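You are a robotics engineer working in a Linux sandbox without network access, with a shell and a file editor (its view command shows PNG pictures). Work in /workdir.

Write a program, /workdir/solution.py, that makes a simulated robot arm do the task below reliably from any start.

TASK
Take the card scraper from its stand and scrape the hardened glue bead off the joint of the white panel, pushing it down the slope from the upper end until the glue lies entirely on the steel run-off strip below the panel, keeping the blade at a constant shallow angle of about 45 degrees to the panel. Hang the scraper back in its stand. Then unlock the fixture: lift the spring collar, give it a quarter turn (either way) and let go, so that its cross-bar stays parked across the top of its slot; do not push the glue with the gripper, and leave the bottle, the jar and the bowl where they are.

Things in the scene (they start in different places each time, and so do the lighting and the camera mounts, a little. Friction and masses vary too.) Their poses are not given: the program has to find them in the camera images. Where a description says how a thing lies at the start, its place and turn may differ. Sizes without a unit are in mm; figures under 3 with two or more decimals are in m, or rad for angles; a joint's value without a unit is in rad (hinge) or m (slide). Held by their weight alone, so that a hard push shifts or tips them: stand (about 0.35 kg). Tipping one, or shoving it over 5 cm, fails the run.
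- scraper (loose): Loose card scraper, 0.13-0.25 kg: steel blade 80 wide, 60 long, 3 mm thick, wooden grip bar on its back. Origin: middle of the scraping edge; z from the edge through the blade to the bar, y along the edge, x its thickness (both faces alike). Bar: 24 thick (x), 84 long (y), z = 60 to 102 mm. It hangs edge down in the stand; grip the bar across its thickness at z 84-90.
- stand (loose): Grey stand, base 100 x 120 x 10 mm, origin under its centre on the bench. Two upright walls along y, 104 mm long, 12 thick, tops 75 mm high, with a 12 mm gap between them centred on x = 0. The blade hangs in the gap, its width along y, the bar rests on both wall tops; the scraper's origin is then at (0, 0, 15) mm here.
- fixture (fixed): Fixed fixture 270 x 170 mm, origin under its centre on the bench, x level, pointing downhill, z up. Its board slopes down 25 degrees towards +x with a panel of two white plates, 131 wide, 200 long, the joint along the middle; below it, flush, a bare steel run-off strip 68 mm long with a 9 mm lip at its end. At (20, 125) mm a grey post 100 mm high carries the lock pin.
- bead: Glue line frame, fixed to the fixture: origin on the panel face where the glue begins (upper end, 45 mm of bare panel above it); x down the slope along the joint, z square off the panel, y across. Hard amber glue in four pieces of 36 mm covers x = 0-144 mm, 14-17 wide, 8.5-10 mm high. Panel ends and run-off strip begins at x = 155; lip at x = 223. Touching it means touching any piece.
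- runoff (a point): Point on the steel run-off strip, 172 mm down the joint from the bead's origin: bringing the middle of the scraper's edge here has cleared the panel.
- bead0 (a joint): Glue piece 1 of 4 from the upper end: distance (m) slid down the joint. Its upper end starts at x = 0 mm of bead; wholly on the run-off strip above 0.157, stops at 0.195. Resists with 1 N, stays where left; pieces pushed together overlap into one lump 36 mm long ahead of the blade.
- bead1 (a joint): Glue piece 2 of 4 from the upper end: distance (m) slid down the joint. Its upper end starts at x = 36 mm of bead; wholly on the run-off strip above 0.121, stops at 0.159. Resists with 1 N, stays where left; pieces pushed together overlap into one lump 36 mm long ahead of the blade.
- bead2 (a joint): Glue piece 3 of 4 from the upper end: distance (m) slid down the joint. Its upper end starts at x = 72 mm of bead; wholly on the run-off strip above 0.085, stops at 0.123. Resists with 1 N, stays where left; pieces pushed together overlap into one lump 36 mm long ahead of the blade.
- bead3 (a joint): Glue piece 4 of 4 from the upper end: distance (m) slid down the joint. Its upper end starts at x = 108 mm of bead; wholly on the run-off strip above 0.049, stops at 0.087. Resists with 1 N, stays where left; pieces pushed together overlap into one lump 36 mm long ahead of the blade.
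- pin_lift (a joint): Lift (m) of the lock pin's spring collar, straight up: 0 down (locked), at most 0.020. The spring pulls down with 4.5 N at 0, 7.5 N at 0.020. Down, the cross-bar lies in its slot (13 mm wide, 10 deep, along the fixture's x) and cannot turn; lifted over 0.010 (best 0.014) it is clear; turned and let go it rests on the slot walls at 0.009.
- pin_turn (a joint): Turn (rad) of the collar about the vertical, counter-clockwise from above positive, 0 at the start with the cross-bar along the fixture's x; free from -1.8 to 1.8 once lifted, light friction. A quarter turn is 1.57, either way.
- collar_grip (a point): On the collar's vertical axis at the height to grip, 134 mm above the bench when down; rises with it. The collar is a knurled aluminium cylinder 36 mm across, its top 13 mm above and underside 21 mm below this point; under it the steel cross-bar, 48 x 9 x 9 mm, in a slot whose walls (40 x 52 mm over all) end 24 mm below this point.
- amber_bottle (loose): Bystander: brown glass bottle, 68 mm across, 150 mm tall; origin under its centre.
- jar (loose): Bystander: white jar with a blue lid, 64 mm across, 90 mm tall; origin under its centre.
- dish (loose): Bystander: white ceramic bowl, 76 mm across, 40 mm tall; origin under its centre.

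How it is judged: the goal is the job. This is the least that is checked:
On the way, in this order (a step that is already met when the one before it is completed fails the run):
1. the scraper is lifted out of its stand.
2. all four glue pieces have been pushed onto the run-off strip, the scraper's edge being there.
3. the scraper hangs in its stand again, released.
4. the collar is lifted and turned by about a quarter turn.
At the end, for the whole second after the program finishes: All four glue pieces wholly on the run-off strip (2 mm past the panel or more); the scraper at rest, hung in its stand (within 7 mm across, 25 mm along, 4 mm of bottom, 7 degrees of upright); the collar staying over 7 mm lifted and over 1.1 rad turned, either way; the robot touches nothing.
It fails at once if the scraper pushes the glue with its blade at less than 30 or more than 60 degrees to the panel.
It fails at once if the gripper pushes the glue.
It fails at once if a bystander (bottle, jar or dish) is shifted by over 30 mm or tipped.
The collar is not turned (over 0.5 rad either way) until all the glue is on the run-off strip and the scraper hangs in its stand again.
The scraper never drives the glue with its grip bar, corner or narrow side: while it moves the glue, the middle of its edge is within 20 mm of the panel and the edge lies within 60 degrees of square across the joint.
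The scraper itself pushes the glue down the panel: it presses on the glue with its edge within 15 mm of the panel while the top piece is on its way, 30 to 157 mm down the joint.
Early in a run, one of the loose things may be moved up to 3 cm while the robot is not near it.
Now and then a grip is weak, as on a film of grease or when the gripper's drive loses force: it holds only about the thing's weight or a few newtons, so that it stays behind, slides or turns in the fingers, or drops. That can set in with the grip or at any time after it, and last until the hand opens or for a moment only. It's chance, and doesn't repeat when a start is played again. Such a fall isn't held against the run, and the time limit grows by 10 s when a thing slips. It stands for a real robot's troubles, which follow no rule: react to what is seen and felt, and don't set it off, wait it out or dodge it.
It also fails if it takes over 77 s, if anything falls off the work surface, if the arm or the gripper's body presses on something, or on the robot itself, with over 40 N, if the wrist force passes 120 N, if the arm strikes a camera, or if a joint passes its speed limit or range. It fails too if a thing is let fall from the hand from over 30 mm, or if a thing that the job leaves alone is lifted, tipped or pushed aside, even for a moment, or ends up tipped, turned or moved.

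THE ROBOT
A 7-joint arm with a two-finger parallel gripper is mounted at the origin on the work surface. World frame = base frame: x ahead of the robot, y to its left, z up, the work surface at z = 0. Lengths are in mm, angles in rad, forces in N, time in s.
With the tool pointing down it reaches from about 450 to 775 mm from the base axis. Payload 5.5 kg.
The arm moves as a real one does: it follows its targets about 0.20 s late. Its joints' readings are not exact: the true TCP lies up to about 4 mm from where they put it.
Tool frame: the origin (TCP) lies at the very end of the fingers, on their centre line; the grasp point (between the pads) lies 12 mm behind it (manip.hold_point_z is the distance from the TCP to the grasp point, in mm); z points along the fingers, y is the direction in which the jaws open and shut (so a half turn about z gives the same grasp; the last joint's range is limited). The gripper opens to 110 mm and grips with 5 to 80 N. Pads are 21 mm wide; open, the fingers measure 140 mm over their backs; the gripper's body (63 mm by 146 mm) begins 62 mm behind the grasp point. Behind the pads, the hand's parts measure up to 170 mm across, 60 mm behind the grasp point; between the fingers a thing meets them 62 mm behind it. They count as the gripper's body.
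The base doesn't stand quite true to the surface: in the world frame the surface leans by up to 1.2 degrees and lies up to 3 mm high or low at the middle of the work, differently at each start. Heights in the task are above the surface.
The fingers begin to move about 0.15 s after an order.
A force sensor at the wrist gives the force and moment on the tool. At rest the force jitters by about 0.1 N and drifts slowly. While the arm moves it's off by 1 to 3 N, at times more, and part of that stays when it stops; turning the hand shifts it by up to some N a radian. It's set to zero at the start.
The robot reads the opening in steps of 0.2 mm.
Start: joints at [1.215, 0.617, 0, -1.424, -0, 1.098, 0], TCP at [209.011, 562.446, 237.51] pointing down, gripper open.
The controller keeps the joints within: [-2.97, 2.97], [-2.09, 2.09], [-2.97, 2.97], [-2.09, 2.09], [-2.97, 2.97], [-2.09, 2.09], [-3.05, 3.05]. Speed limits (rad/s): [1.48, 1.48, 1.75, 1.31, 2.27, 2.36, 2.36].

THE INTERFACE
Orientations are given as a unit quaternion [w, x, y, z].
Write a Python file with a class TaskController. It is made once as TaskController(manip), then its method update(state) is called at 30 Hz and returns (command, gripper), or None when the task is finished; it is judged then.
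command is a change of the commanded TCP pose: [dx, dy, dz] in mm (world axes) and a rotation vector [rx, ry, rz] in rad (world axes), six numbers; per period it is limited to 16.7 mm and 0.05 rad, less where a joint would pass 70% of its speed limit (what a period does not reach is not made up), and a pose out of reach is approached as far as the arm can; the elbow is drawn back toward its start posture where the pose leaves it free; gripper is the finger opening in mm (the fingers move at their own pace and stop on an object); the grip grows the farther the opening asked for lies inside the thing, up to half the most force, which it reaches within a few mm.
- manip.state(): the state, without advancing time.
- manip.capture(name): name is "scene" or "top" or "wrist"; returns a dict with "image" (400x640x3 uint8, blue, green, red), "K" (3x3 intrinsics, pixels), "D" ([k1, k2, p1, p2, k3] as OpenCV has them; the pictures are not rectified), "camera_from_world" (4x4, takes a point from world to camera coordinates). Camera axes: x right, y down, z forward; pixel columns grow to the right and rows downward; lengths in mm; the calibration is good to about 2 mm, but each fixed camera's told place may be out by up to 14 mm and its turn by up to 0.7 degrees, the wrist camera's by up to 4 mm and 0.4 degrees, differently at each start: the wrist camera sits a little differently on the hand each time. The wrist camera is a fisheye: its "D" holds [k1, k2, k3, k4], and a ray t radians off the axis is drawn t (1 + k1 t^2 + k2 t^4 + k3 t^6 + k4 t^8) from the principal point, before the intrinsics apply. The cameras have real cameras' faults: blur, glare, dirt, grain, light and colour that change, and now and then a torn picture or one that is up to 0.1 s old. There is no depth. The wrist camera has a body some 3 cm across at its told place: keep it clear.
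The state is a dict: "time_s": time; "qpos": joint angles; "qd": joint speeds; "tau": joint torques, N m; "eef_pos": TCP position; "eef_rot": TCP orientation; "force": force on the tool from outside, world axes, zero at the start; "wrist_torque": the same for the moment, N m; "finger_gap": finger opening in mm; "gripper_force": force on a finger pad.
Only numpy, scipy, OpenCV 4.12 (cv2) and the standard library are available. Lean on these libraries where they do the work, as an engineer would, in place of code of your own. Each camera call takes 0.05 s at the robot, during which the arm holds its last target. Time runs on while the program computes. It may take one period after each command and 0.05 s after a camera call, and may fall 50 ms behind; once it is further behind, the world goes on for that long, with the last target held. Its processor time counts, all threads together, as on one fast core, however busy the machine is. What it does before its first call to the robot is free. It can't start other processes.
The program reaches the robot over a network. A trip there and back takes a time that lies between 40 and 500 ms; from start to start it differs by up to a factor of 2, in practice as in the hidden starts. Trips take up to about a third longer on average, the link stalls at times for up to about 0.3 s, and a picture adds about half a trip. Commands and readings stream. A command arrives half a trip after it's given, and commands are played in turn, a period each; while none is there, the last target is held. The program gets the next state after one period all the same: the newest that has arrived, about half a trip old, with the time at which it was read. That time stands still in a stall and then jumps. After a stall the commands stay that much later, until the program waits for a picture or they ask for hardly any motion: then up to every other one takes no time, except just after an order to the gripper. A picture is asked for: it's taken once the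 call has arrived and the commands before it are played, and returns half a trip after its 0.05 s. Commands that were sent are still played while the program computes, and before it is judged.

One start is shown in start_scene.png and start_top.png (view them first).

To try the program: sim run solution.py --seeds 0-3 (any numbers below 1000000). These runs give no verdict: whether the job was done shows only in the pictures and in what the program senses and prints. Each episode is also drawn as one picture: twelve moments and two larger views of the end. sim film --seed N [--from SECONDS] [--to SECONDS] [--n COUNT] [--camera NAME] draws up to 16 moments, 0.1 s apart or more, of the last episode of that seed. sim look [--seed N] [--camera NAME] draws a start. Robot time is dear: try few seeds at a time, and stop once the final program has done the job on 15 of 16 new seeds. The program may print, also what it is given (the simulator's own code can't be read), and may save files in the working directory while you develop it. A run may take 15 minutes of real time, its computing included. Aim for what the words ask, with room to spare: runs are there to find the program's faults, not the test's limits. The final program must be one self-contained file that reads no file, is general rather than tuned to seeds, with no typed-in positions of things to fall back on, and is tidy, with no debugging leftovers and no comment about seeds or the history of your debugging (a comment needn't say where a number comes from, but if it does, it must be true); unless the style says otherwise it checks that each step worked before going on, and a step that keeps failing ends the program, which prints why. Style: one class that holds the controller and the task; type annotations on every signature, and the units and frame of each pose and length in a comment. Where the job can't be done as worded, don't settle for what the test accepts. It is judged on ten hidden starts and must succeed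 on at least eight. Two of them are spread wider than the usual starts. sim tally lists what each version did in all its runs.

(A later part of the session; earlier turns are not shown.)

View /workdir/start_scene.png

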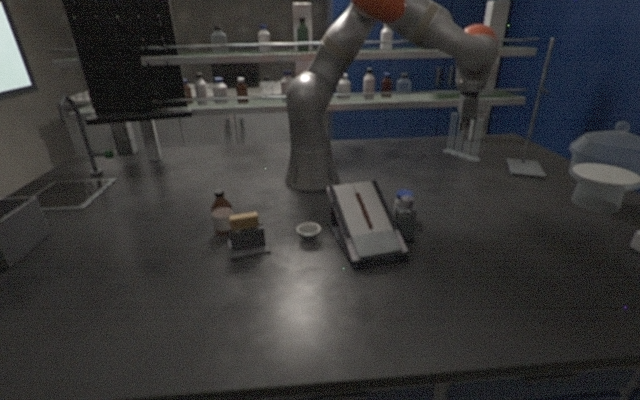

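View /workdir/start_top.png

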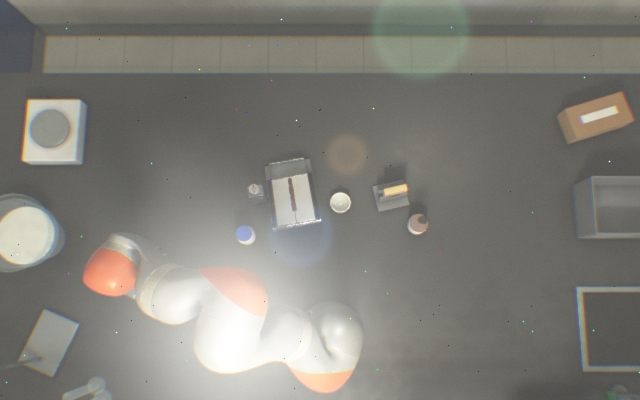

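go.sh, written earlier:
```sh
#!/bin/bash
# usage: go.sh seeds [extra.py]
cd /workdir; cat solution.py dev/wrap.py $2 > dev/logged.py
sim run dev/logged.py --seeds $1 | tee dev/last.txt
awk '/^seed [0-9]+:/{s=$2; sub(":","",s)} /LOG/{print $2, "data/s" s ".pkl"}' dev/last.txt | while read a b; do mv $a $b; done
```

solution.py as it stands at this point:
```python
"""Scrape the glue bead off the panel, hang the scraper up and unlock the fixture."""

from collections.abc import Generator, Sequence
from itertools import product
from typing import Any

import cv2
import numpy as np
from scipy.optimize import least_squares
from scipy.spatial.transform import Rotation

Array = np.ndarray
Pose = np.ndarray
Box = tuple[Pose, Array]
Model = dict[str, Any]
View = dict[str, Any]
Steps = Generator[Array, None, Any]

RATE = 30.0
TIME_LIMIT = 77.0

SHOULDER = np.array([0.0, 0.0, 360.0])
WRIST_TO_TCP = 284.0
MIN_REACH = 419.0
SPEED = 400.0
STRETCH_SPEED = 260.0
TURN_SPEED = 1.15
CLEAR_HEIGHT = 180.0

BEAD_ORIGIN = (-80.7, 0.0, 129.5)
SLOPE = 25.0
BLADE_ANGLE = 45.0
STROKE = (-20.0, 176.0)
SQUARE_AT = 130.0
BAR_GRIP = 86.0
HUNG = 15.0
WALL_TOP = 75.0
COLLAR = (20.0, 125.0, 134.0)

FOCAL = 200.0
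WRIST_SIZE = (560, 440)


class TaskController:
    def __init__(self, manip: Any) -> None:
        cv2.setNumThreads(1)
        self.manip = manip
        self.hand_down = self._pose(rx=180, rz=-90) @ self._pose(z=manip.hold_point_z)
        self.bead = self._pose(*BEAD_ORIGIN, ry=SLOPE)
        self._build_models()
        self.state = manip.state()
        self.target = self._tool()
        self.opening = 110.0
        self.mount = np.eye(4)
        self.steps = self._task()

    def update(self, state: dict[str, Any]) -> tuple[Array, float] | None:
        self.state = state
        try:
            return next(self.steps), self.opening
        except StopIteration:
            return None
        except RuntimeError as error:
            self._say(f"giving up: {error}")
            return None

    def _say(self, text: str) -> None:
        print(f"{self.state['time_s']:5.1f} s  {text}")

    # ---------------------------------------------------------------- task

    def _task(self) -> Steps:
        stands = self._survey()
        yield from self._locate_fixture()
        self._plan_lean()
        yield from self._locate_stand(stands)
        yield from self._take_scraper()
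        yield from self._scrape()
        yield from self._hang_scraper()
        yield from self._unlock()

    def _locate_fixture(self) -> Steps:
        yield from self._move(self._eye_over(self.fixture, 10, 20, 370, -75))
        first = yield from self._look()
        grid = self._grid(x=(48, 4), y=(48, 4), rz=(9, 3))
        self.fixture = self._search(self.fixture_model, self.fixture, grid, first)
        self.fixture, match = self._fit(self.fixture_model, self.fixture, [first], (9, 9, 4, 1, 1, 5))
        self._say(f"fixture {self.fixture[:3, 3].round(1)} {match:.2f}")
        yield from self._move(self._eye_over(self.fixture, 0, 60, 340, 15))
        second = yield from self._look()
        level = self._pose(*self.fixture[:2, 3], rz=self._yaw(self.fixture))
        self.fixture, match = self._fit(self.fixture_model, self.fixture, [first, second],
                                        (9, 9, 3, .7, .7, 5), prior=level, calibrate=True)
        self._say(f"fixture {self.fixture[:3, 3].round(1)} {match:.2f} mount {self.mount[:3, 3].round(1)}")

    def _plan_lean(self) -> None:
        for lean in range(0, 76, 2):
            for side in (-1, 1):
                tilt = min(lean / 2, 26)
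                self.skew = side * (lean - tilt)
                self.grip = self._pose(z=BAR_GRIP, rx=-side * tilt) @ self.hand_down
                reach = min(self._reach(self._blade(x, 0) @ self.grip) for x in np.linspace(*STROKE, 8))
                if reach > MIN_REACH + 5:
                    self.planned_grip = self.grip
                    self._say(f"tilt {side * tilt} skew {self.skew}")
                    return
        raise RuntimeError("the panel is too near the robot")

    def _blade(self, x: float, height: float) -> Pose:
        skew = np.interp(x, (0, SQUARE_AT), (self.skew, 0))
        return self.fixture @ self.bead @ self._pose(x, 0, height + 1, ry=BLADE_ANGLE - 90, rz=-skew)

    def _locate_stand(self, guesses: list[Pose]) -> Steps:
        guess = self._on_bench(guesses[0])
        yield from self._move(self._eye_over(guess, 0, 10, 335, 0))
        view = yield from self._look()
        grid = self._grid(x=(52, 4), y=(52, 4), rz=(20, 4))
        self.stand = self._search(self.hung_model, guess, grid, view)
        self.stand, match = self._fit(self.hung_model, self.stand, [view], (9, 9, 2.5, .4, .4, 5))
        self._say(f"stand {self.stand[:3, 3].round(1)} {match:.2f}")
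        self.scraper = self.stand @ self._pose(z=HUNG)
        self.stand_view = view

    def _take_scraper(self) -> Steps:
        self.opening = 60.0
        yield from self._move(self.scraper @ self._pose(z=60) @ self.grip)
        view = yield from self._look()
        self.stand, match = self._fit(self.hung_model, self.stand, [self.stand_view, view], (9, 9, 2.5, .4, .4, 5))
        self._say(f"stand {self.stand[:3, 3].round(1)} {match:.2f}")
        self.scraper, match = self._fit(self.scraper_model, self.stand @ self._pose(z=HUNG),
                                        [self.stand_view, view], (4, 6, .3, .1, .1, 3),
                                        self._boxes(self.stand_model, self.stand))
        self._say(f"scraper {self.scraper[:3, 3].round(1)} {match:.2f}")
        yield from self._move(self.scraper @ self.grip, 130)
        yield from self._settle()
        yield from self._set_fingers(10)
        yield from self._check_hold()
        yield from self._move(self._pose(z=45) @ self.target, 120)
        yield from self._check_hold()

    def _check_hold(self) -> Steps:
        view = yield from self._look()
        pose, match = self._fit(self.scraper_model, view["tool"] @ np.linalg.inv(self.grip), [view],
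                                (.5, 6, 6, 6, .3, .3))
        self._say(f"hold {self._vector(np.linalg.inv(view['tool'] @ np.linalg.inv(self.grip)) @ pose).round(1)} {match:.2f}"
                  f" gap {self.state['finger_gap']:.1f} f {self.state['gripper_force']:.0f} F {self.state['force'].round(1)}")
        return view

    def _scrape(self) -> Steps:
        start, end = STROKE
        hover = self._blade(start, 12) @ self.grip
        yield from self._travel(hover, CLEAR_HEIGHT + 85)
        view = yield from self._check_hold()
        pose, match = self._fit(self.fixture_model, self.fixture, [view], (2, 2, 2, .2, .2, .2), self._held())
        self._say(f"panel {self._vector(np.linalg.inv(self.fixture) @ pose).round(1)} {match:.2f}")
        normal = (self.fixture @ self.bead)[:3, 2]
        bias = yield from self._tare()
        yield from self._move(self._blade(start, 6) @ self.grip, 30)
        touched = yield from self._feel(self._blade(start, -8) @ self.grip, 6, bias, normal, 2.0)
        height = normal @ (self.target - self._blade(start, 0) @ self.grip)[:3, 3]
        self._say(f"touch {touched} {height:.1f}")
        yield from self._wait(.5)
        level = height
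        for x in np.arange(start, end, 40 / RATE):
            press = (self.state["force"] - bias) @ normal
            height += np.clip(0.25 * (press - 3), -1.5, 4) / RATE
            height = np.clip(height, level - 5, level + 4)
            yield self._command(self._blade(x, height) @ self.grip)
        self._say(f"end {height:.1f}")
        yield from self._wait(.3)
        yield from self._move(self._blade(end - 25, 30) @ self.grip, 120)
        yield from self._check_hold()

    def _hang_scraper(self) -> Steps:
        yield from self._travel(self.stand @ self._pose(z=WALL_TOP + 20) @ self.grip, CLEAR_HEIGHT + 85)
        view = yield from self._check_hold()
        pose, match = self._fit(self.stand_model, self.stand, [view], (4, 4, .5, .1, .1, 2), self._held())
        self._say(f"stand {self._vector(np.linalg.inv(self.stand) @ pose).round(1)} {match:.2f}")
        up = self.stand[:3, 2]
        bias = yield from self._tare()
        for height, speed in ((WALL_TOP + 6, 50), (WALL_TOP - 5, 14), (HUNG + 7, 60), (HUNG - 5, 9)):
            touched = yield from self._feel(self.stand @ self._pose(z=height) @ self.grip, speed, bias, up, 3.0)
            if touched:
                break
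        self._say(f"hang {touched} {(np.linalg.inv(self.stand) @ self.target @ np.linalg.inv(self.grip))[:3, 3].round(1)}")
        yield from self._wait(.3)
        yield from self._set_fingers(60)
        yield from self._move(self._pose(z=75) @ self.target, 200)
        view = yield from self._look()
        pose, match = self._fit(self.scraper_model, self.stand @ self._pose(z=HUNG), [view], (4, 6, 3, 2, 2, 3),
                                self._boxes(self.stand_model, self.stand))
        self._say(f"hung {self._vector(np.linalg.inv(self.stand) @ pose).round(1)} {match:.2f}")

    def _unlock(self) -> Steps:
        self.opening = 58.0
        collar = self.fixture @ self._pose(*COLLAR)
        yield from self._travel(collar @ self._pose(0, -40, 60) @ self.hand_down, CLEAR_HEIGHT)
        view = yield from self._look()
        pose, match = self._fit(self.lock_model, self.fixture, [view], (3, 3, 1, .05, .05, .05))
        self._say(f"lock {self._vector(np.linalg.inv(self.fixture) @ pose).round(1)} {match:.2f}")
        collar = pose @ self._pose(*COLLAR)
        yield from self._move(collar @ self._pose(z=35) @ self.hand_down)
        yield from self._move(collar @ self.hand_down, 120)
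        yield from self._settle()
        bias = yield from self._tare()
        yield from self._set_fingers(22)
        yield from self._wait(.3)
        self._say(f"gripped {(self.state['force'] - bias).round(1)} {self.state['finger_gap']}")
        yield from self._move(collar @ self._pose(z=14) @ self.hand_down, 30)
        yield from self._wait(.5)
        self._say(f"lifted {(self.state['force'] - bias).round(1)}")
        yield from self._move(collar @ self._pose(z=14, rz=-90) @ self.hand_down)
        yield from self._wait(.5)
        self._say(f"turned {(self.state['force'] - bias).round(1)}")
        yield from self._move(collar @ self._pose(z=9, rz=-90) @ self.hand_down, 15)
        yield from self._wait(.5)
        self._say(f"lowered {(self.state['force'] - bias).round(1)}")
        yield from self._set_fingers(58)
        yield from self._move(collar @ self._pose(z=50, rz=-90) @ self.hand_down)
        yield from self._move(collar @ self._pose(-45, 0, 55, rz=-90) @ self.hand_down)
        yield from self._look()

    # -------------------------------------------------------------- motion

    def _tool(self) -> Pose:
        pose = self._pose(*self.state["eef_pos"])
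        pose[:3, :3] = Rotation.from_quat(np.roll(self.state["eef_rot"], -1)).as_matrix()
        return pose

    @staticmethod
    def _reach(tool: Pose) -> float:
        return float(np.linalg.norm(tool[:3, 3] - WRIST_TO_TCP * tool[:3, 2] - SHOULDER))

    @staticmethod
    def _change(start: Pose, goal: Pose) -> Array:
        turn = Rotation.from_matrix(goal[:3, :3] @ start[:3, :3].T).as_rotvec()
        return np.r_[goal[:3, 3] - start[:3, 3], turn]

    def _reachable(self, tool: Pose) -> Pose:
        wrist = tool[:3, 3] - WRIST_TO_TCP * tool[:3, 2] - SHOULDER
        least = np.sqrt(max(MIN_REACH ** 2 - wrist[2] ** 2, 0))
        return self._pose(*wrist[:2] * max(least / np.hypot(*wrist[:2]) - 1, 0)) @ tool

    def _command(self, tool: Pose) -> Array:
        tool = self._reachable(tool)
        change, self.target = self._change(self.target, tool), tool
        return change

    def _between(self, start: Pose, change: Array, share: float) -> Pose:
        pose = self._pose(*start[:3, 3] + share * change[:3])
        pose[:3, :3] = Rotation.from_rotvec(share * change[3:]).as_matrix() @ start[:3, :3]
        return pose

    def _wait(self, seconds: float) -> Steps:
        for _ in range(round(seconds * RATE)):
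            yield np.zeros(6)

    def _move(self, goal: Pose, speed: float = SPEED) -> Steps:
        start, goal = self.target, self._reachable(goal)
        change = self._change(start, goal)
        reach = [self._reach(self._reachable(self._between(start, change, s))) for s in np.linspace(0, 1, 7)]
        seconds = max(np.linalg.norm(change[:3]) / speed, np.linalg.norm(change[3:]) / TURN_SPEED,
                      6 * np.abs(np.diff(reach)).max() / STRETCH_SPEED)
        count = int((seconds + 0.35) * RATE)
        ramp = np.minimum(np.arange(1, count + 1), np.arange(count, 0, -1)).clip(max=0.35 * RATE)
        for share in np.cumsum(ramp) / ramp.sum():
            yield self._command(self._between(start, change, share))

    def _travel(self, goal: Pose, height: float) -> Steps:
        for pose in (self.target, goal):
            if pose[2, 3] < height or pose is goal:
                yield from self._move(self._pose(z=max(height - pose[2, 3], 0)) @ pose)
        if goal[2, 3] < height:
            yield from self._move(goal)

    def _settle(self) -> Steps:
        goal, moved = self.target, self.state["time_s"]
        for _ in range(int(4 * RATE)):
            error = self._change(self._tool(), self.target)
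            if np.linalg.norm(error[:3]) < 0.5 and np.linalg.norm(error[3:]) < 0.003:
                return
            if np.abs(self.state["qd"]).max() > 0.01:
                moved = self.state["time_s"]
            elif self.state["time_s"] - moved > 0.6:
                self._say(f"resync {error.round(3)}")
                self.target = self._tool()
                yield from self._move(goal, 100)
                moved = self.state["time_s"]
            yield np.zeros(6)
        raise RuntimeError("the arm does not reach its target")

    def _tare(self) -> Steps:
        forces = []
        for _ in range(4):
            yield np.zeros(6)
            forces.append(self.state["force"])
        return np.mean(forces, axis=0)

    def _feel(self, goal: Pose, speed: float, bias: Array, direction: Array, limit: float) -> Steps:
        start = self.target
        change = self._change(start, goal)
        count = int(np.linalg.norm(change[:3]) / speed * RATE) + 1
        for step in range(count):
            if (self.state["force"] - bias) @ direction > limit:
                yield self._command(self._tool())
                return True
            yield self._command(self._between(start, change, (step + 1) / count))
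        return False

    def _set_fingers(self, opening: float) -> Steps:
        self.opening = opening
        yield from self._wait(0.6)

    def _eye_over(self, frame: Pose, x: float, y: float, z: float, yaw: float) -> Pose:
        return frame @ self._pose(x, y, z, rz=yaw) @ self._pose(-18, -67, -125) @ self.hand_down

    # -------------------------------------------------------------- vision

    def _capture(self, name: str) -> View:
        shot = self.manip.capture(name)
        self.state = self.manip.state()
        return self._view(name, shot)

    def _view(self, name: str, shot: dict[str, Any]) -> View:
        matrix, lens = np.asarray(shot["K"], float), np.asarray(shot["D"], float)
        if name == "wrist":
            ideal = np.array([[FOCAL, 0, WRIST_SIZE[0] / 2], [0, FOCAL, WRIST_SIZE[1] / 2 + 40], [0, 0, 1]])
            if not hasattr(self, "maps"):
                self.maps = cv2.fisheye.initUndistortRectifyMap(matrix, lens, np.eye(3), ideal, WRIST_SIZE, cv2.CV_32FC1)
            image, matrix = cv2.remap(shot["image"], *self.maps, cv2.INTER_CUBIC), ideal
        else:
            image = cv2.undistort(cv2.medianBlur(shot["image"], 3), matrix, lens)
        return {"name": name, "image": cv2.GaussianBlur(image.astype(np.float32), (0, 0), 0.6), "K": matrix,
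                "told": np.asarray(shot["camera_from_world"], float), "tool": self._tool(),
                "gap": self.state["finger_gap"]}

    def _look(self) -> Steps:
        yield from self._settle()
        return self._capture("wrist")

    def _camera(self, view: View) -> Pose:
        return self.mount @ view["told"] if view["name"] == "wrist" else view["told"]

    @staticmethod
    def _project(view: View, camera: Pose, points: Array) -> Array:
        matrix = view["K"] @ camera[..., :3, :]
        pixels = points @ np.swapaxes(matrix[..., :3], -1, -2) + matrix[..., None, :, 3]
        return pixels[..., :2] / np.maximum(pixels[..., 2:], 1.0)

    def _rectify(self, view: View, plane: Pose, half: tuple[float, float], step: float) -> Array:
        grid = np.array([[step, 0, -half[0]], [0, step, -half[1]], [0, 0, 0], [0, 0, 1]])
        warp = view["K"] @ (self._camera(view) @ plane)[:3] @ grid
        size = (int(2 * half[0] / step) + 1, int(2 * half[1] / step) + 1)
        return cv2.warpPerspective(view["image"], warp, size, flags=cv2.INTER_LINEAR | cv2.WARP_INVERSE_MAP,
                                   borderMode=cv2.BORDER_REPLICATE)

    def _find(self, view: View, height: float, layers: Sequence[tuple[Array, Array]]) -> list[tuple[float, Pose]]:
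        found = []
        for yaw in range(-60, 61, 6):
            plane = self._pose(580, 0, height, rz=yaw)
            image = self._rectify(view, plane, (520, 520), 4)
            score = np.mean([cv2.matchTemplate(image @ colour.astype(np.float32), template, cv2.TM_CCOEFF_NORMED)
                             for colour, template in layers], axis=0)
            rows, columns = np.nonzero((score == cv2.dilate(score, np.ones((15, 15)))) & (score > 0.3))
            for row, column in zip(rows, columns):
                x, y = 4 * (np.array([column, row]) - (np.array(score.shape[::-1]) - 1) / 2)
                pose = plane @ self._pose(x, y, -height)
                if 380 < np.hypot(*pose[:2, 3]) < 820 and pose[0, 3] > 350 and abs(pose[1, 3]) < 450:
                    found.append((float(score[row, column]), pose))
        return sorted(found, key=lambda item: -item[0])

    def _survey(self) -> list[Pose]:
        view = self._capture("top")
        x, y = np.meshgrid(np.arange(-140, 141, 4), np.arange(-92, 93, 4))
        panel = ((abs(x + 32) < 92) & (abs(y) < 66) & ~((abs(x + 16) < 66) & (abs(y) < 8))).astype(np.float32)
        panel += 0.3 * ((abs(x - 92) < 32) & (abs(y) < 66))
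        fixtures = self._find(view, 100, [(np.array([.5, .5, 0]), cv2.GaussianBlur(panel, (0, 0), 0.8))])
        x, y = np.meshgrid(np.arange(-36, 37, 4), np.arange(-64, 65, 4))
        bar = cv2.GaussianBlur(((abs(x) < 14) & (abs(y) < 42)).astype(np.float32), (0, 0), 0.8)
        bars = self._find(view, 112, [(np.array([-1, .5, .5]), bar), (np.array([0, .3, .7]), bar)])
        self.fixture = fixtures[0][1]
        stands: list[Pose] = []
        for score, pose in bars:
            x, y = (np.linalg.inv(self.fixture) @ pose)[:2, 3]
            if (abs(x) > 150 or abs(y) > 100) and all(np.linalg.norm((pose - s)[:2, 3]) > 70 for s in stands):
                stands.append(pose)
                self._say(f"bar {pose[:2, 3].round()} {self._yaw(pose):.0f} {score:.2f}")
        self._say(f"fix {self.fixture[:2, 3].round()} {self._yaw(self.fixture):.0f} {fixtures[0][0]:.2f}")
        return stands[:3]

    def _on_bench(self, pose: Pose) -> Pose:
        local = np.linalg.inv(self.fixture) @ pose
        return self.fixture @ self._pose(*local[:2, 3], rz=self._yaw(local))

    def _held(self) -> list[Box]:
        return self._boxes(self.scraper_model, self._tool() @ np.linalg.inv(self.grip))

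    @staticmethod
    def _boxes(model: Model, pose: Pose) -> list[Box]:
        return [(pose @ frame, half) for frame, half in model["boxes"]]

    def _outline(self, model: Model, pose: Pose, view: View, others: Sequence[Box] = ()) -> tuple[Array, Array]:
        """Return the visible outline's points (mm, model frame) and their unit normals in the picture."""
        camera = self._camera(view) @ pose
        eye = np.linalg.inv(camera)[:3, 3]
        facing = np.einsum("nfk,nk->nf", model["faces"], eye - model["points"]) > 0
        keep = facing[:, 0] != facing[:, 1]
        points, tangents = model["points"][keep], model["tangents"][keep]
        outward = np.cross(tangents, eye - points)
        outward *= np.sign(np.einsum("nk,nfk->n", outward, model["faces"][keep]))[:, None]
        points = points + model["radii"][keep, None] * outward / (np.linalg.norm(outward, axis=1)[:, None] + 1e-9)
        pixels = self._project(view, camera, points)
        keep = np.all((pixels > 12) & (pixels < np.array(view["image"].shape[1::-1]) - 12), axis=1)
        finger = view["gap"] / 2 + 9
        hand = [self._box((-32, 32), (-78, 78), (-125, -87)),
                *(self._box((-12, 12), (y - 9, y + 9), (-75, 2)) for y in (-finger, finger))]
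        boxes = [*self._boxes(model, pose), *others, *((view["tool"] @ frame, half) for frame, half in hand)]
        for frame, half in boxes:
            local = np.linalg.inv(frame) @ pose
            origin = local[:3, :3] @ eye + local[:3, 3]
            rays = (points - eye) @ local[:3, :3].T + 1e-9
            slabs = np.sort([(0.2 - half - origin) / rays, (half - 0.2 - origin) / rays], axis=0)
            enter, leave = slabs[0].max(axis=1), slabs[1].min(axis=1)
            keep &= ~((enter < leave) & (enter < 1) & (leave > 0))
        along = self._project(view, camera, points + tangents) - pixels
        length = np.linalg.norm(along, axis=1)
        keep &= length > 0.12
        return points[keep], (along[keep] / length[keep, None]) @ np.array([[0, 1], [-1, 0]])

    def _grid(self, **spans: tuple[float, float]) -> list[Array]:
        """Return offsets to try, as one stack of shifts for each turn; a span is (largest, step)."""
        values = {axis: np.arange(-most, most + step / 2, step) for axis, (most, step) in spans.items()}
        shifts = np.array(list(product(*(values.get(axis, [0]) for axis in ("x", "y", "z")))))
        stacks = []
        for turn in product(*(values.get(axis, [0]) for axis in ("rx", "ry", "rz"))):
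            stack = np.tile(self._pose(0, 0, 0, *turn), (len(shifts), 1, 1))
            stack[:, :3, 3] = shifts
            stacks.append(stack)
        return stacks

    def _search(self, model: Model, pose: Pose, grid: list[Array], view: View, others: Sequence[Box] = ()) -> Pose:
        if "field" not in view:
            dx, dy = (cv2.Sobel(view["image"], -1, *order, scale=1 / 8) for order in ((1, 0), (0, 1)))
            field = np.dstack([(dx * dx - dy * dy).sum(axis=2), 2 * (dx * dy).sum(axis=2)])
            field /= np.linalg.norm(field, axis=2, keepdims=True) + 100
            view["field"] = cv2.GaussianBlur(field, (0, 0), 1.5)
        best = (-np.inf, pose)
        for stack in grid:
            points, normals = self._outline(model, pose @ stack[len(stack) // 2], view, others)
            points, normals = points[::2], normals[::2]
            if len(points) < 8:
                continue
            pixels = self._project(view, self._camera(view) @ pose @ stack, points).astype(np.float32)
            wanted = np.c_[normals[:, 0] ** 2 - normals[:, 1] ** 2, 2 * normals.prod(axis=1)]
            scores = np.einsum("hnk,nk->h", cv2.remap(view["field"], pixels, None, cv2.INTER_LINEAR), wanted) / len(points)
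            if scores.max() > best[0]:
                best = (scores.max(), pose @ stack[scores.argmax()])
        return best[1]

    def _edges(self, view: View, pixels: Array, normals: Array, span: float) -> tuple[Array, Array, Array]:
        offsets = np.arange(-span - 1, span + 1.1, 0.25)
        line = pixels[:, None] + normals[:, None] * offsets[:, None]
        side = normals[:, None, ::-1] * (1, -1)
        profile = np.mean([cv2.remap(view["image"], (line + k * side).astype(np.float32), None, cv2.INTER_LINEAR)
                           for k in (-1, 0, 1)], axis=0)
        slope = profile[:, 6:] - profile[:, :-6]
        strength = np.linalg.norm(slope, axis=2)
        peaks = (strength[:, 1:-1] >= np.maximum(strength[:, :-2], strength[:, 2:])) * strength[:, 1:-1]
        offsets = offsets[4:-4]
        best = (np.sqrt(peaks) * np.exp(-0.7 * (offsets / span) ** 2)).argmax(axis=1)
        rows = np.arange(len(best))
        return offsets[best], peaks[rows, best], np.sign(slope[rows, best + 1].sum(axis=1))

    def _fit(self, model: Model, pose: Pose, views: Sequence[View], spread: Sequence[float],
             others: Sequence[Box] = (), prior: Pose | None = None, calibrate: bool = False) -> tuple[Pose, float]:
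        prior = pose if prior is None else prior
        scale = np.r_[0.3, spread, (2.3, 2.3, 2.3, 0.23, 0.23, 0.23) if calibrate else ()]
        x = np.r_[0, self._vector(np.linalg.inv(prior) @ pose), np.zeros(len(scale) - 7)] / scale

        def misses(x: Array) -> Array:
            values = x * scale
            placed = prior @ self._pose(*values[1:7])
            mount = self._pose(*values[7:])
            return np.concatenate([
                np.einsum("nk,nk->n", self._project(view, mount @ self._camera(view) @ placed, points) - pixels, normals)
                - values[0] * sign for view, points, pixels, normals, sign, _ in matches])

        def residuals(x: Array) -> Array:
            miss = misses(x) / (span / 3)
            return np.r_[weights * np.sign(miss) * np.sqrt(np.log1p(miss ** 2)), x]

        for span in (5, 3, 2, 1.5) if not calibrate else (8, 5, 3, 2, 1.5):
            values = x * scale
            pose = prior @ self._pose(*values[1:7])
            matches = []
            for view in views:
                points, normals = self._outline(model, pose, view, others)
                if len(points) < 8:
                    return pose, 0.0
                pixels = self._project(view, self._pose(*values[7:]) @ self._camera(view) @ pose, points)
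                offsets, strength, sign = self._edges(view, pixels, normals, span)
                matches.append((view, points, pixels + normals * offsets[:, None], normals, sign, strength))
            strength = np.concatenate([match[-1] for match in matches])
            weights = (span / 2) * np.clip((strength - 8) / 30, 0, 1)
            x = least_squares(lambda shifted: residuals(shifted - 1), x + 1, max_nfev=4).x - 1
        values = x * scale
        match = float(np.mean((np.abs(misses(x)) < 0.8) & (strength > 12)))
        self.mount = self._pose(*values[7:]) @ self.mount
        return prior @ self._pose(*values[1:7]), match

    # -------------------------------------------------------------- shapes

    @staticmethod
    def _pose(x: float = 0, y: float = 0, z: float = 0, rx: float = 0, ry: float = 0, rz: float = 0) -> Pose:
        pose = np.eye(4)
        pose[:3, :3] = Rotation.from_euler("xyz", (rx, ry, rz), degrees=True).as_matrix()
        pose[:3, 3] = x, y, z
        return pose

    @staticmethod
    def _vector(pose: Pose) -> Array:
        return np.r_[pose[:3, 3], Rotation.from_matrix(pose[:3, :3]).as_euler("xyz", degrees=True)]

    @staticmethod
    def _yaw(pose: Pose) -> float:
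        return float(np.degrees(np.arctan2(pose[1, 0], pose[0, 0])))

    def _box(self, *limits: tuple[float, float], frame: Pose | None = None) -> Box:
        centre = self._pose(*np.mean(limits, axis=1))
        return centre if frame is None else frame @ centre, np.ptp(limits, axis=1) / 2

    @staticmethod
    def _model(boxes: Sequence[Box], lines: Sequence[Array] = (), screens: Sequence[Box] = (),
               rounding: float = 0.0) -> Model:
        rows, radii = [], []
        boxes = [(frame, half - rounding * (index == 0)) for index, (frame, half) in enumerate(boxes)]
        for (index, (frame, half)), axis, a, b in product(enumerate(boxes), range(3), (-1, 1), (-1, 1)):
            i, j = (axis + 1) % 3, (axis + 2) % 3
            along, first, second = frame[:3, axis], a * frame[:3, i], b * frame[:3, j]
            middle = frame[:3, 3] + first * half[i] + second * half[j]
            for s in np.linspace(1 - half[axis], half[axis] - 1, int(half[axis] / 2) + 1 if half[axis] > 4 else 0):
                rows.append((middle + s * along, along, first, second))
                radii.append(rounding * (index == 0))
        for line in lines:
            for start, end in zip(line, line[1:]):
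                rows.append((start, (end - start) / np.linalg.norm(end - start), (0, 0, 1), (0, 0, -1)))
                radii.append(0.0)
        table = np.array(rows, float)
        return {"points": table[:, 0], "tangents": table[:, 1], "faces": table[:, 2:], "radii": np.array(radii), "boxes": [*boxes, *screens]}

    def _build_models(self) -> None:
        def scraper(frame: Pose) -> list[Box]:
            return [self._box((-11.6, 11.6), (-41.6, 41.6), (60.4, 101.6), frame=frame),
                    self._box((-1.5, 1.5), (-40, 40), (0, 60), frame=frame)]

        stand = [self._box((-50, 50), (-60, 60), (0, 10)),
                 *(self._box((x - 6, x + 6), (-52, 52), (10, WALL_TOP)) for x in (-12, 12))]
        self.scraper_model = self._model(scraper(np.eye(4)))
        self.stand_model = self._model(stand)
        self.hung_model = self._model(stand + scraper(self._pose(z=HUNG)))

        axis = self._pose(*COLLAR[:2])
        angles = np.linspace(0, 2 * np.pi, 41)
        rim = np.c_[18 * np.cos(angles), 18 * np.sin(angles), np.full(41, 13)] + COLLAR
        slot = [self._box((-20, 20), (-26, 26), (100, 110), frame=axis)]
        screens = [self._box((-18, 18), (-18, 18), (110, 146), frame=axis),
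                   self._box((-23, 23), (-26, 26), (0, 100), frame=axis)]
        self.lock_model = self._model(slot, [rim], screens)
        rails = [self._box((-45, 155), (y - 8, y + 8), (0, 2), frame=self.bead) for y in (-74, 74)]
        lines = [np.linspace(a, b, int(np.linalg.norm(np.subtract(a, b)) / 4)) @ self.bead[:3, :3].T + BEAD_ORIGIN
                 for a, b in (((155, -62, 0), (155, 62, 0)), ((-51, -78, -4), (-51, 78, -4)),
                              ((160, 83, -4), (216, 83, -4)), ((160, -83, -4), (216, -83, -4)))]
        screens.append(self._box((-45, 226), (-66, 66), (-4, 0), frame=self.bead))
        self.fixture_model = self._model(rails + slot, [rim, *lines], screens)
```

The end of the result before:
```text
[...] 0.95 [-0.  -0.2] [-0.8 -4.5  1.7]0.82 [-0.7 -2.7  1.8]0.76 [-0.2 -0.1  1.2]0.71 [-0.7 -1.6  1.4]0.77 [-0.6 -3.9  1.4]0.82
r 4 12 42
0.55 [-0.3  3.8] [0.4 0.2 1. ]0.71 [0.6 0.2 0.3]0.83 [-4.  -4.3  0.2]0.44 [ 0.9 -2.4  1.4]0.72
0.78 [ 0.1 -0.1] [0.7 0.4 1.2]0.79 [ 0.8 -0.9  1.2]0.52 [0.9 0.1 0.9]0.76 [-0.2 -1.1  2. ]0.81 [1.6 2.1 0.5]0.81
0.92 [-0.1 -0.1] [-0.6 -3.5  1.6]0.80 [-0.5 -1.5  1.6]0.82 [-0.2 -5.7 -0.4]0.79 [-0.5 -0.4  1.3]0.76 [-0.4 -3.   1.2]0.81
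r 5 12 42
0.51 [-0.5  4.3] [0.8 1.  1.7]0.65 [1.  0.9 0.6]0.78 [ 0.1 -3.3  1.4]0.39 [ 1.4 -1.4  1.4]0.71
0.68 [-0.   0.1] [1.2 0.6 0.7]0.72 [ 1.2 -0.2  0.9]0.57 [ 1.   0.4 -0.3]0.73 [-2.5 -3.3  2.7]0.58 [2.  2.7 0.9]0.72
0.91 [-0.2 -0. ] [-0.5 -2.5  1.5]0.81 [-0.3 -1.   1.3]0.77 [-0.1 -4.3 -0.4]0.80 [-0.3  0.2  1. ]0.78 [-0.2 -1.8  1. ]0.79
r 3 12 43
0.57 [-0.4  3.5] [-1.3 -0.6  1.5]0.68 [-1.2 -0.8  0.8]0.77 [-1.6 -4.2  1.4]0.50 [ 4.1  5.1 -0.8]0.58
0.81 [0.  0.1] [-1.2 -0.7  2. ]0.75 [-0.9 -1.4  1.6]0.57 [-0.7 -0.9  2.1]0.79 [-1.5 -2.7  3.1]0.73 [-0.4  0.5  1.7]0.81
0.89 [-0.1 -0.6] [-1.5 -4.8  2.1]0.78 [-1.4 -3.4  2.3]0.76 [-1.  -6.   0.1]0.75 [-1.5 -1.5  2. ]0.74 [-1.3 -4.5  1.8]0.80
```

```bash
cd /workdir; python3 - <<'E'
s=open('solution.py').read()
s=s.replace("self._box((-11.6, 11.6), (-41.6, 41.6), (60.4, 101.6), frame=frame)","self._box((-12, 12), (-42, 42), (60, 102), frame=frame)")
s=s.replace("self._model(scraper(np.eye(4)))","self._model(scraper(np.eye(4)), rounding=3.5)")
s=s.replace("self._model(stand + scraper(self._pose(z=HUNG)))","self._model(scraper(self._pose(z=HUNG)) + stand, rounding=3.5)")
s=s.replace('''            if np.abs(self.state["qd"]).max() > 0.01:
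                moved = self.state["time_s"]
            elif self.state["time_s"] - moved > 0.6:''','''            if np.linalg.norm((error - last) * (1, 1, 1, 200, 200, 200)) > 0.4:
                moved, last = self.state["time_s"], error
            elif self.state["time_s"] - moved > 0.45:''')
s=s.replace('''goal, moved = self.target, self.state["time_s"]''','''goal, moved, last = self.target, self.state["time_s"], np.zeros(6)''')
s=s.replace('''                      6 * np.abs(np.diff(reach)).max() / STRETCH_SPEED)''','''                      6 * np.abs(np.diff(elbow)).max() / ELBOW_SPEED)''')
s=s.replace('''        seconds = max(np.l''','''        elbow = np.arccos(np.clip((np.square(reach) - 420 ** 2 - 400 ** 2) / (2 * 420 * 400), -1, 1))
        seconds = max(np.l''')
s=s.replace("STRETCH_SPEED = 260.0","ELBOW_SPEED = 0.7").replace("SPEED = 400.0","SPEED = 330.0")
s=s.replace("(HUNG + 7, 60), (HUNG - 5, 9))","(HUNG + 6, 60), (HUNG + 1.5, 9), (HUNG - 5, 2.5))")
s=s.replace("z=9, rz=-90","z=11, rz=-90")
s=s.replace('''                self._say(f"bar {pose[:2, 3].round()} {self._yaw(pose):.0f} {score:.2f}")\n''','')
open('solution.py','w').write(s)
E
dev/go.sh 3-10 | grep -v -e LOG -e drawn -e printed
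```

```text
seed 3: ran (48.33 s, 0.47 s of it while the program computed)
  peaks (forces smoothed over 0.04 s; joint_speed as a share of its limit): {'wrist_N': 10.33, 'joint_speed': 0.46}
      0.1 s  fix [572. 260.] 0 0.92
      2.4 s  fixture [578.3 278.    4.4] 0.74
      4.8 s  fixture [578.9 278.1   2.4] 0.78 mount [ 0.9  1.4 -1. ]
      4.8 s  tilt -0.0 skew -0.0
      7.6 s  stand [ 6.243e+02 -2.156e+02  1.000e-01] 0.86
      9.0 s  stand [ 6.243e+02 -2.150e+02 -1.000e-01] 0.85
      9.0 s  scraper [ 623.7 -215.4   15. ] 0.81
     11.0 s  hold [-0.2 -0.9 -4.5 -0.2 -0.1 -0. ] 0.63 gap 23.8 f 40 F [-0.5 -0.  -0.1]
     12.2 s  hold [-0.3 -0.2 -3.6  0.2 -0.2  0.1] 0.63 gap 23.8 f 40 F [-0.  -0.  -2.6]
     16.6 s  hold [ 0.3 -0.7 -0.3 -0.5  0.1 -0. ] 0.61 gap 23.8 f 40 F [-0.2 -0.  -2.5]
     16.6 s  panel [-0.6  1.2  2.   0.  -0.4  0.1] 0.86
     18.4 s  touch True 1.0
     23.7 s  end 1.5
     25.2 s  hold [ 0.3 -1.1 -5.5 -0.7  0.3  0.1] 0.86 gap 23.8 f 40 F [-0.1  0.4 -2.7]
     28.9 s  hold [-0.4 -1.5 -3.5 -0.9 -0.1  0.1] 0.67 gap 23.8 f 40 F [ 0.2  0.2 -2.6]
     28.9 s  stand [ 0.3  0.3 -0.1 -0.   0.1  0.1] 0.63
     32.3 s  hang True [-0.1  0.  15.1]
     34.5 s  hung [-2.9 -0.7 15.4 -0.4  2.4 -0.3] 0.92
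     37.6 s  lock [-1.   0.6 -0.3  0.  -0.   0. ] 0.79
     40.2 s  gripped [-8.1 -2.   6.3] 35.64
     41.5 s  lifted [-4.4  0.2 -8.6]
     43.7 s  turned [ 0.1 -3.3 -8.7]
     44.7 s  lowered [ 0.2 -3.5 -7.5]
seed 4: ran (45.83 s, 0.43 s of it while the program computed)
  peaks (forces smoothed over 0.04 s; joint_speed as a share of its limit): {'wrist_N': 9.65, 'joint_speed': 0.47}
      0.1 s  fix [ 582. -201.] -12 0.95
      3.7 s  fixture [ 607.9 -207.     0.8] 0.79
      6.4 s  fixture [ 6.077e+02 -2.058e+02  3.000e-01] 0.76 mount [0.7 0.8 0.1]
      6.4 s  tilt -0.0 skew -0.0
      8.4 s  stand [541.3 104.3  -3.3] 0.77
      9.7 s  stand [541.1 104.8  -1.6] 0.73
      9.7 s  scraper [541.7 105.9  13.5] 0.79
     11.7 s  hold [ 0.   3.6 -0.1  2.2  0.2  0.1] 0.81 gap 23.8 f 40 F [-0.4  0.1  1. ]
     12.9 s  hold [ 0.1  4.3 -0.1  3.8  0.2  0. ] 0.74 gap 23.8 f 40 F [ 0.2 -0.1 -1.7]
     15.9 s  hold [ 0.   3.2 -1.3  2.4  0.1  0.1] 0.86 gap 23.8 f 40 F [-0.1 -0.3 -1.9]
     15.9 s  panel [ 0.9 -1.3  1.8 -0.4 -0.3 -0. ] 0.80
     17.3 s  touch True 3.4
     22.7 s  end 1.5
     24.1 s  hold [ 0.   3.3 -0.2  2.4  0.2  0.1] 0.82 gap 23.8 f 40 F [-0.1 -0.1 -1.9]
     27.4 s  hold [ 0.2 -3.3  0.5 -1.5  0.1  0.1] 0.64 gap 23.8 f 40 F [ 0.2  0.  -1.4]
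     27.4 s  stand [-0.1 -1.5 -0.1  0.   0.1  0.3] 0.66
     30.7 s  hang True [-0.1 -0.1 15.1]
     32.9 s  hung [-2.   2.2 15.5  1.4  1.3 -0.2] 0.77
     35.0 s  lock [ 0.2  1.  -0.5 -0.  -0.   0. ] 0.83
     37.6 s  gripped [-0.7  0.2  0.4] 35.64
     38.9 s  lifted [ 2.6 -0.3 -8.6]
     41.1 s  turned [ 4.7  0.2 -8.7]
     42.1 s  lowered [ 4.1 -0.  -7.5]
seed 5: ran (49.6 s, 0.49 s of it while the program computed)
  peaks (forces smoothed over 0.04 s; joint_speed as a share of its limit): {'wrist_N': 10.58, 'joint_speed': 0.48}
      0.1 s  fix [514.  92.] -12 0.94
      2.7 s  fixture [5.256e+02 9.690e+01 1.000e-01] 0.81
      5.3 s  fixture [ 5.231e+02  9.920e+01 -1.000e-01] 0.80 mount [ 1.6 -1.3 -0.3]
      5.3 s  tilt 14.0 skew 14.0
      7.9 s  stand [ 659.6 -279.4   -5. ] 0.73
      9.2 s  stand [ 659.5 -279.2   -7.2] 0.73
      9.2 s  scraper [ 659.6 -278.9    7.9] 0.84
     11.1 s  hold [0.3 2.5 0.3 1.7 0.1 0. ] 0.89 gap 23.8 f 40 F [-0.3  0.7  0.8]
     12.4 s  hold [0.2 1.9 0.1 1.1 0.1 0.1] 0.87 gap 23.8 f 40 F [ 0.4  0.2 -2.3]
     17.6 s  hold [0.2 1.5 0.5 1.1 0.2 0.1] 0.92 gap 23.8 f 40 F [-0.2  0.5 -2.8]
     17.6 s  panel [-1.1  0.6  0.9  0.  -0.3 -0.3] 0.64
     19.5 s  touch True 0.4
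     24.9 s  end 0.9
     26.4 s  hold [-0.   1.6 -0.9  1.4  0.2 -0. ] 0.90 gap 23.8 f 40 F [-0.5  0.3 -2.7]
     30.6 s  hold [0.3 2.2 0.9 1.2 0.1 0.1] 0.83 gap 23.8 f 40 F [ 0.6  0.5 -2.1]
     30.6 s  stand [ 0.1 -0.  -0.2  0.  -0.   0. ] 0.76
     34.0 s  hang True [-0.1  0.  15.1]
     36.1 s  hung [-0.8  2.9 17.1  1.5  0.6 -0.9] 0.74
     39.1 s  lock [-0.4  0.5 -0.2  0.  -0.  -0. ] 0.79
     41.6 s  gripped [-7.6 -0.2  7.3] 35.64
     42.9 s  lifted [-4.   0.9 -8.5]
     45.1 s  turned [ 0.6 -3.2 -8.5]
     46.1 s  lowered [ 0.3 -3.2 -7.3]
seed 6: ran (46.43 s, 0.62 s of it while the program computed)
  peaks (forces smoothed over 0.04 s; joint_speed as a share of its limit): {'wrist_N': 13.74, 'joint_speed': 0.47}
      0.1 s  fix [566. -95.] -6 0.95
      3.4 s  fixture [576.6 -88.8   4.8] 0.74
      5.9 s  fixture [577.1 -86.9   2.7] 0.79 mount [ 2.   1.3 -1.3]
      5.9 s  tilt -12.0 skew -12.0
      7.6 s  stand [588.8 204.1   2.6] 0.73
      8.9 s  stand [588.8 204.1   2.3] 0.73
      8.9 s  scraper [588.1 198.7  17.3] 0.77
     10.9 s  hold [-0.   6.5 -1.2  5.   0.  -0. ] 0.74 gap 23.8 f 40 F [-0.5  0.7  1.4]
     12.2 s  hold [-0.   7.  -0.5  5.2 -0.   0.1] 0.62 gap 23.8 f 40 F [-0.5  0.2 -1.9]
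     15.6 s  hold [ 0.2  1.8  0.5  0.4  0.1 -0. ] 0.62 gap 23.8 f 40 F [-0.7  0.4 -1.6]
     15.6 s  panel [-0.2 -2.8  0.1 -0.2 -0.4 -0.1] 0.73
     17.5 s  touch True 0.6
     22.9 s  end -0.2
     24.8 s  hold [ 0.1  2.4 -0.6  1.3  0.1  0. ] 0.44 gap 23.8 f 40 F [-0.4  0.1 -1.8]
     27.9 s  hold [0.3 0.3 2.1 1.  0.1 0.1] 0.87 gap 23.8 f 40 F [-0.5  0.4 -1.8]
     27.9 s  stand [-1.3 -1.5  0.2  0.   0.   0.2] 0.53
     31.4 s  hang True [-0.1 -0.1 14.9]
     33.6 s  hung [-3.6  1.8 13.9  1.5  1.8 -0.7] 0.72
     35.5 s  lock [-0.1  1.1 -0.7 -0.  -0.   0. ] 0.74
     38.1 s  gripped [ 0.3 -0.  -0.1] 35.64
     39.4 s  lifted [ 2.9  0.3 -8.4]
     41.6 s  turned [ 3.9 -0.1 -8.5]
     42.6 s  lowered [ 3.8  0.1 -7.5]
seed 7: ran (47.81 s, 0.62 s of it while the program computed)
  peaks (forces smoothed over 0.04 s; joint_speed as a share of its limit): {'wrist_N': 12.71, 'joint_speed': 0.58}
      0.1 s  fix [483. 160.] -12 0.80
      2.6 s  fixture [481.6 164.1   5.8] 0.57
      5.1 s  fixture [483.9 164.8   3.9] 0.49 mount [ 2.2  1.  -2. ]
      5.1 s  tilt 12.0 skew 12.0
      7.5 s  stand [ 604.4 -157.1    3.1] 0.82
      8.8 s  stand [ 604.5 -156.9   -0.7] 0.81
      8.8 s  scraper [ 604.3 -157.6   14.3] 0.90
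     10.9 s  hold [-0.4  2.4  2.   0.5 -0.4  0.1] 0.75 gap 23.8 f 40 F [-0.4  0.7  0.1]
     12.4 s  hold [ -0.6 -10.3   1.9  -8.7  -0.1   0.1] 0.65 gap 23.8 f 40 F [-0.4  0.3 -1.4]
     16.4 s  hold [-0.7 -1.1 -5.4  0.4 -0.2  0.1] 0.54 gap 23.8 f 40 F [-0.1  0.4 -1.4]
     16.4 s  panel [-3.2  1.5  1.   0.5  0.1  0.1] 0.73
     18.3 s  touch True 0.8
     23.7 s  end 0.7
     25.2 s  hold [-0.7  0.9 -6.2  2.2 -0.2  0.1] 0.71 gap 23.8 f 40 F [-0.4  0.2 -1.2]
     28.4 s  hold [-0.5  0.9  2.3 -1.1 -0.3  0.1] 0.77 gap 23.8 f 40 F [-0.5  0.6 -1.3]
     28.4 s  stand [ 0.4 -0.2 -0.4  0.   0.1  0.3] 0.80
     31.9 s  hang True [-0.  0. 15.]
     34.1 s  hung [ 0.8  1.7 15.9  1.1 -0.7 -0. ] 0.81
     36.8 s  lock [-1.  -2.4 -0.4  0.  -0.  -0. ] 0.81
     39.3 s  gripped [ 6.7 -0.9  0. ] 35.64
     40.6 s  lifted [ 9.  -1.6 -8.5]
     42.8 s  turned [ 7.2  5.2 -8.2]
     43.9 s  lowered [ 6.5  5.3 -7.4]
seed 8: ran (49.12 s, 0.43 s of it while the program computed)
  peaks (forces smoothed over 0.04 s; joint_speed as a share of its limit): {'wrist_N': 10.99, 'joint_speed': 0.49}
      0.1 s  fix [ 510. -248.] 12 0.94
      4.6 s  fixture [ 518.5 -242.3    2.1] 0.80
      7.1 s  fixture [ 519.5 -240.1    1.2] 0.81 mount [ 0.1  1.8 -0.2]
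      7.1 s  tilt -1.0 skew -1.0
      9.2 s  stand [6.230e+02 1.593e+02 3.000e-01] 0.72
     10.5 s  stand [ 6.228e+02  1.597e+02 -3.000e-01] 0.65
     10.5 s  scraper [622.8 158.8  14.7] 0.76
     12.6 s  hold [-0.4 -1.4 -0.3 -1.  -0.1  0.1] 0.85 gap 23.8 f 40 F [ 0.4 -0.1  0.3]
     13.9 s  hold [-0.4  0.2  0.1 -0.1 -0.1  0.1] 0.71 gap 23.8 f 40 F [ 0.3  0.2 -1.3]
     18.1 s  hold [-0.3 -0.7  0.  -0.7 -0.1  0. ] 0.61 gap 23.8 f 40 F [ 0.8 -0.3 -1.5]
     18.1 s  panel [-1.6 -2.3  0.7 -0.3 -0.3  0. ] 0.84
     19.7 s  touch True 2.3
     25.1 s  end 0.9
     26.9 s  hold [-0.5 -1.3 -0.7 -1.1 -0.1  0.1] 0.88 gap 23.8 f 40 F [ 0.9 -0.  -1.6]
     30.4 s  hold [-0.5 -0.2 -0.7 -0.2 -0.1  0.1] 0.75 gap 23.8 f 40 F [ 0.3 -0.2 -1.2]
     30.4 s  stand [ 0.1  0.8 -0.2  0.   0.   0.6] 0.84
     33.8 s  hang True [-0.1 -0.  15. ]
     36.1 s  hung [-4.8  0.1 14.   0.4  2.4 -0.1] 0.72
     38.5 s  lock [-0.1  1.6 -0.3 -0.  -0.   0. ] 0.82
     41.0 s  gripped [4.  0.9 0.6] 35.64
     42.3 s  lifted [ 6.8  1.1 -8.3]
     44.5 s  turned [ 4.3  3.9 -8.6]
     45.6 s  lowered [ 3.4  3.9 -7.2]
seed 9: ran (47.62 s, 0.53 s of it while the program computed)
  peaks (forces smoothed over 0.04 s; joint_speed as a share of its limit): {'wrist_N': 9.7, 'joint_speed': 0.49}
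      0.1 s  fix [522.  94.] 6 0.95
      2.8 s  fixture [513.2  89.5  -0. ] 0.78
      5.2 s  fixture [ 5.119e+02  9.220e+01 -4.000e-01] 0.76 mount [2.  0.7 0.4]
      5.2 s  tilt 24.0 skew 24.0
      7.8 s  stand [ 638.4 -187.6   -1.3] 0.91
      9.4 s  stand [ 639.1 -187.7   -1.9] 0.74
      9.4 s  scraper [ 639.2 -187.6   13.2] 0.82
     11.4 s  hold [-0.1 -0.6 -0.2 -0.2 -0.2  0.1] 0.57 gap 23.8 f 40 F [-0.2  0.6  0.5]
     12.7 s  hold [-0.5 -0.1 -1.3  0.4 -0.2  0.1] 0.54 gap 23.8 f 40 F [-0.1  0.3 -2.5]
     16.4 s  hold [ 0.   0.2  0.6 -0.   0.   0. ] 0.51 gap 23.8 f 40 F [-0.5  0.1 -1.9]
     16.4 s  panel [-1.5  4.4  1.   0.2  0.1  0.1] 0.57
     18.6 s  touch True -0.9
     24.0 s  end -1.1
     25.5 s  hold [-0.1  1.   0.4  0.6  0.1  0. ] 0.82 gap 23.8 f 40 F [-0.1  0.1 -2.3]
     28.7 s  hold [-0.3 -0.2 -0.5  0.1 -0.1  0.1] 0.54 gap 23.8 f 40 F [-0.2  0.5 -2.5]
     28.7 s  stand [ 0.6  0.1 -0.1  0.   0.1  0.3] 0.69
     32.1 s  hang True [-0.   0.1 15. ]
     34.3 s  hung [-2.1 -0.3 16.8 -0.8  1.5  0. ] 0.68
     37.0 s  lock [ 0.1  1.  -0.3  0.  -0.  -0. ] 0.65
     39.6 s  gripped [-6.4 -1.6  6.9] 35.64
     40.9 s  lifted [-2.2 -0.7 -8.6]
     43.1 s  turned [-1.6 -3.2 -8.5]
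     44.1 s  lowered [-2.2 -2.9 -7.2]
seed 10: ran (48.56 s, 0.54 s of it while the program computed)
  peaks (forces smoothed over 0.04 s; joint_speed as a share of its limit): {'wrist_N': 14.75, 'joint_speed': 0.48}
      0.1 s  fix [ 548. -262.] -6 0.94
      4.2 s  fixture [ 557.5 -270.2   -2.4] 0.84
      6.5 s  fixture [ 560.1 -271.5   -1.8] 0.84 mount [-1.6  3.1  1.9]
      6.5 s  tilt -0.0 skew -0.0
      9.0 s  stand [509.8 248.2  -1.2] 0.68
     10.3 s  stand [509.8 248.1   0.9] 0.65
     10.3 s  scraper [509.7 248.9  16. ] 0.80
     12.2 s  hold [0.1 3.3 0.4 2.2 0.1 0.1] 0.83 gap 23.8 f 40 F [-0.1 -0.8  0.7]
     13.4 s  hold [-0.1  3.3  0.   2.  -0.   0.2] 0.57 gap 23.8 f 40 F [-0.  -0.4 -1.9]
     17.1 s  hold [0.1 3.4 0.6 2.2 0.1 0.2] 0.81 gap 23.8 f 40 F [-0.  -0.4 -1.8]
     17.1 s  panel [-0.  -1.6  1.5 -0.1 -0.2 -0. ] 0.80
     18.8 s  touch True 2.0
     24.2 s  end 0.9
     25.6 s  hold [0.1 3.7 0.1 2.6 0.1 0. ] 0.71 gap 23.8 f 40 F [ 0.  -0.2 -2.2]
     29.5 s  hold [0.1 3.4 1.  1.8 0.  0.2] 0.78 gap 23.8 f 40 F [ 0.  -0.6 -1.8]
     29.5 s  stand [ 0.  -0.1 -0.   0.   0.   0.3] 0.61
     33.0 s  hang True [-0.1  0.  15. ]
     35.3 s  hung [-3.4  2.2 14.8  1.7  1.9  0. ] 0.81
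     38.0 s  lock [ 0.6  1.3 -0.5  0.   0.  -0. ] 0.72
     40.5 s  gripped [-3.   0.7  2.8] 35.64
     41.8 s  lifted [ 0.  -0.7 -8.6]
     44.0 s  turned [ 3.  -2.4 -8.6]
     45.1 s  lowered [ 2.8 -2.4 -7.4]
8 run
```

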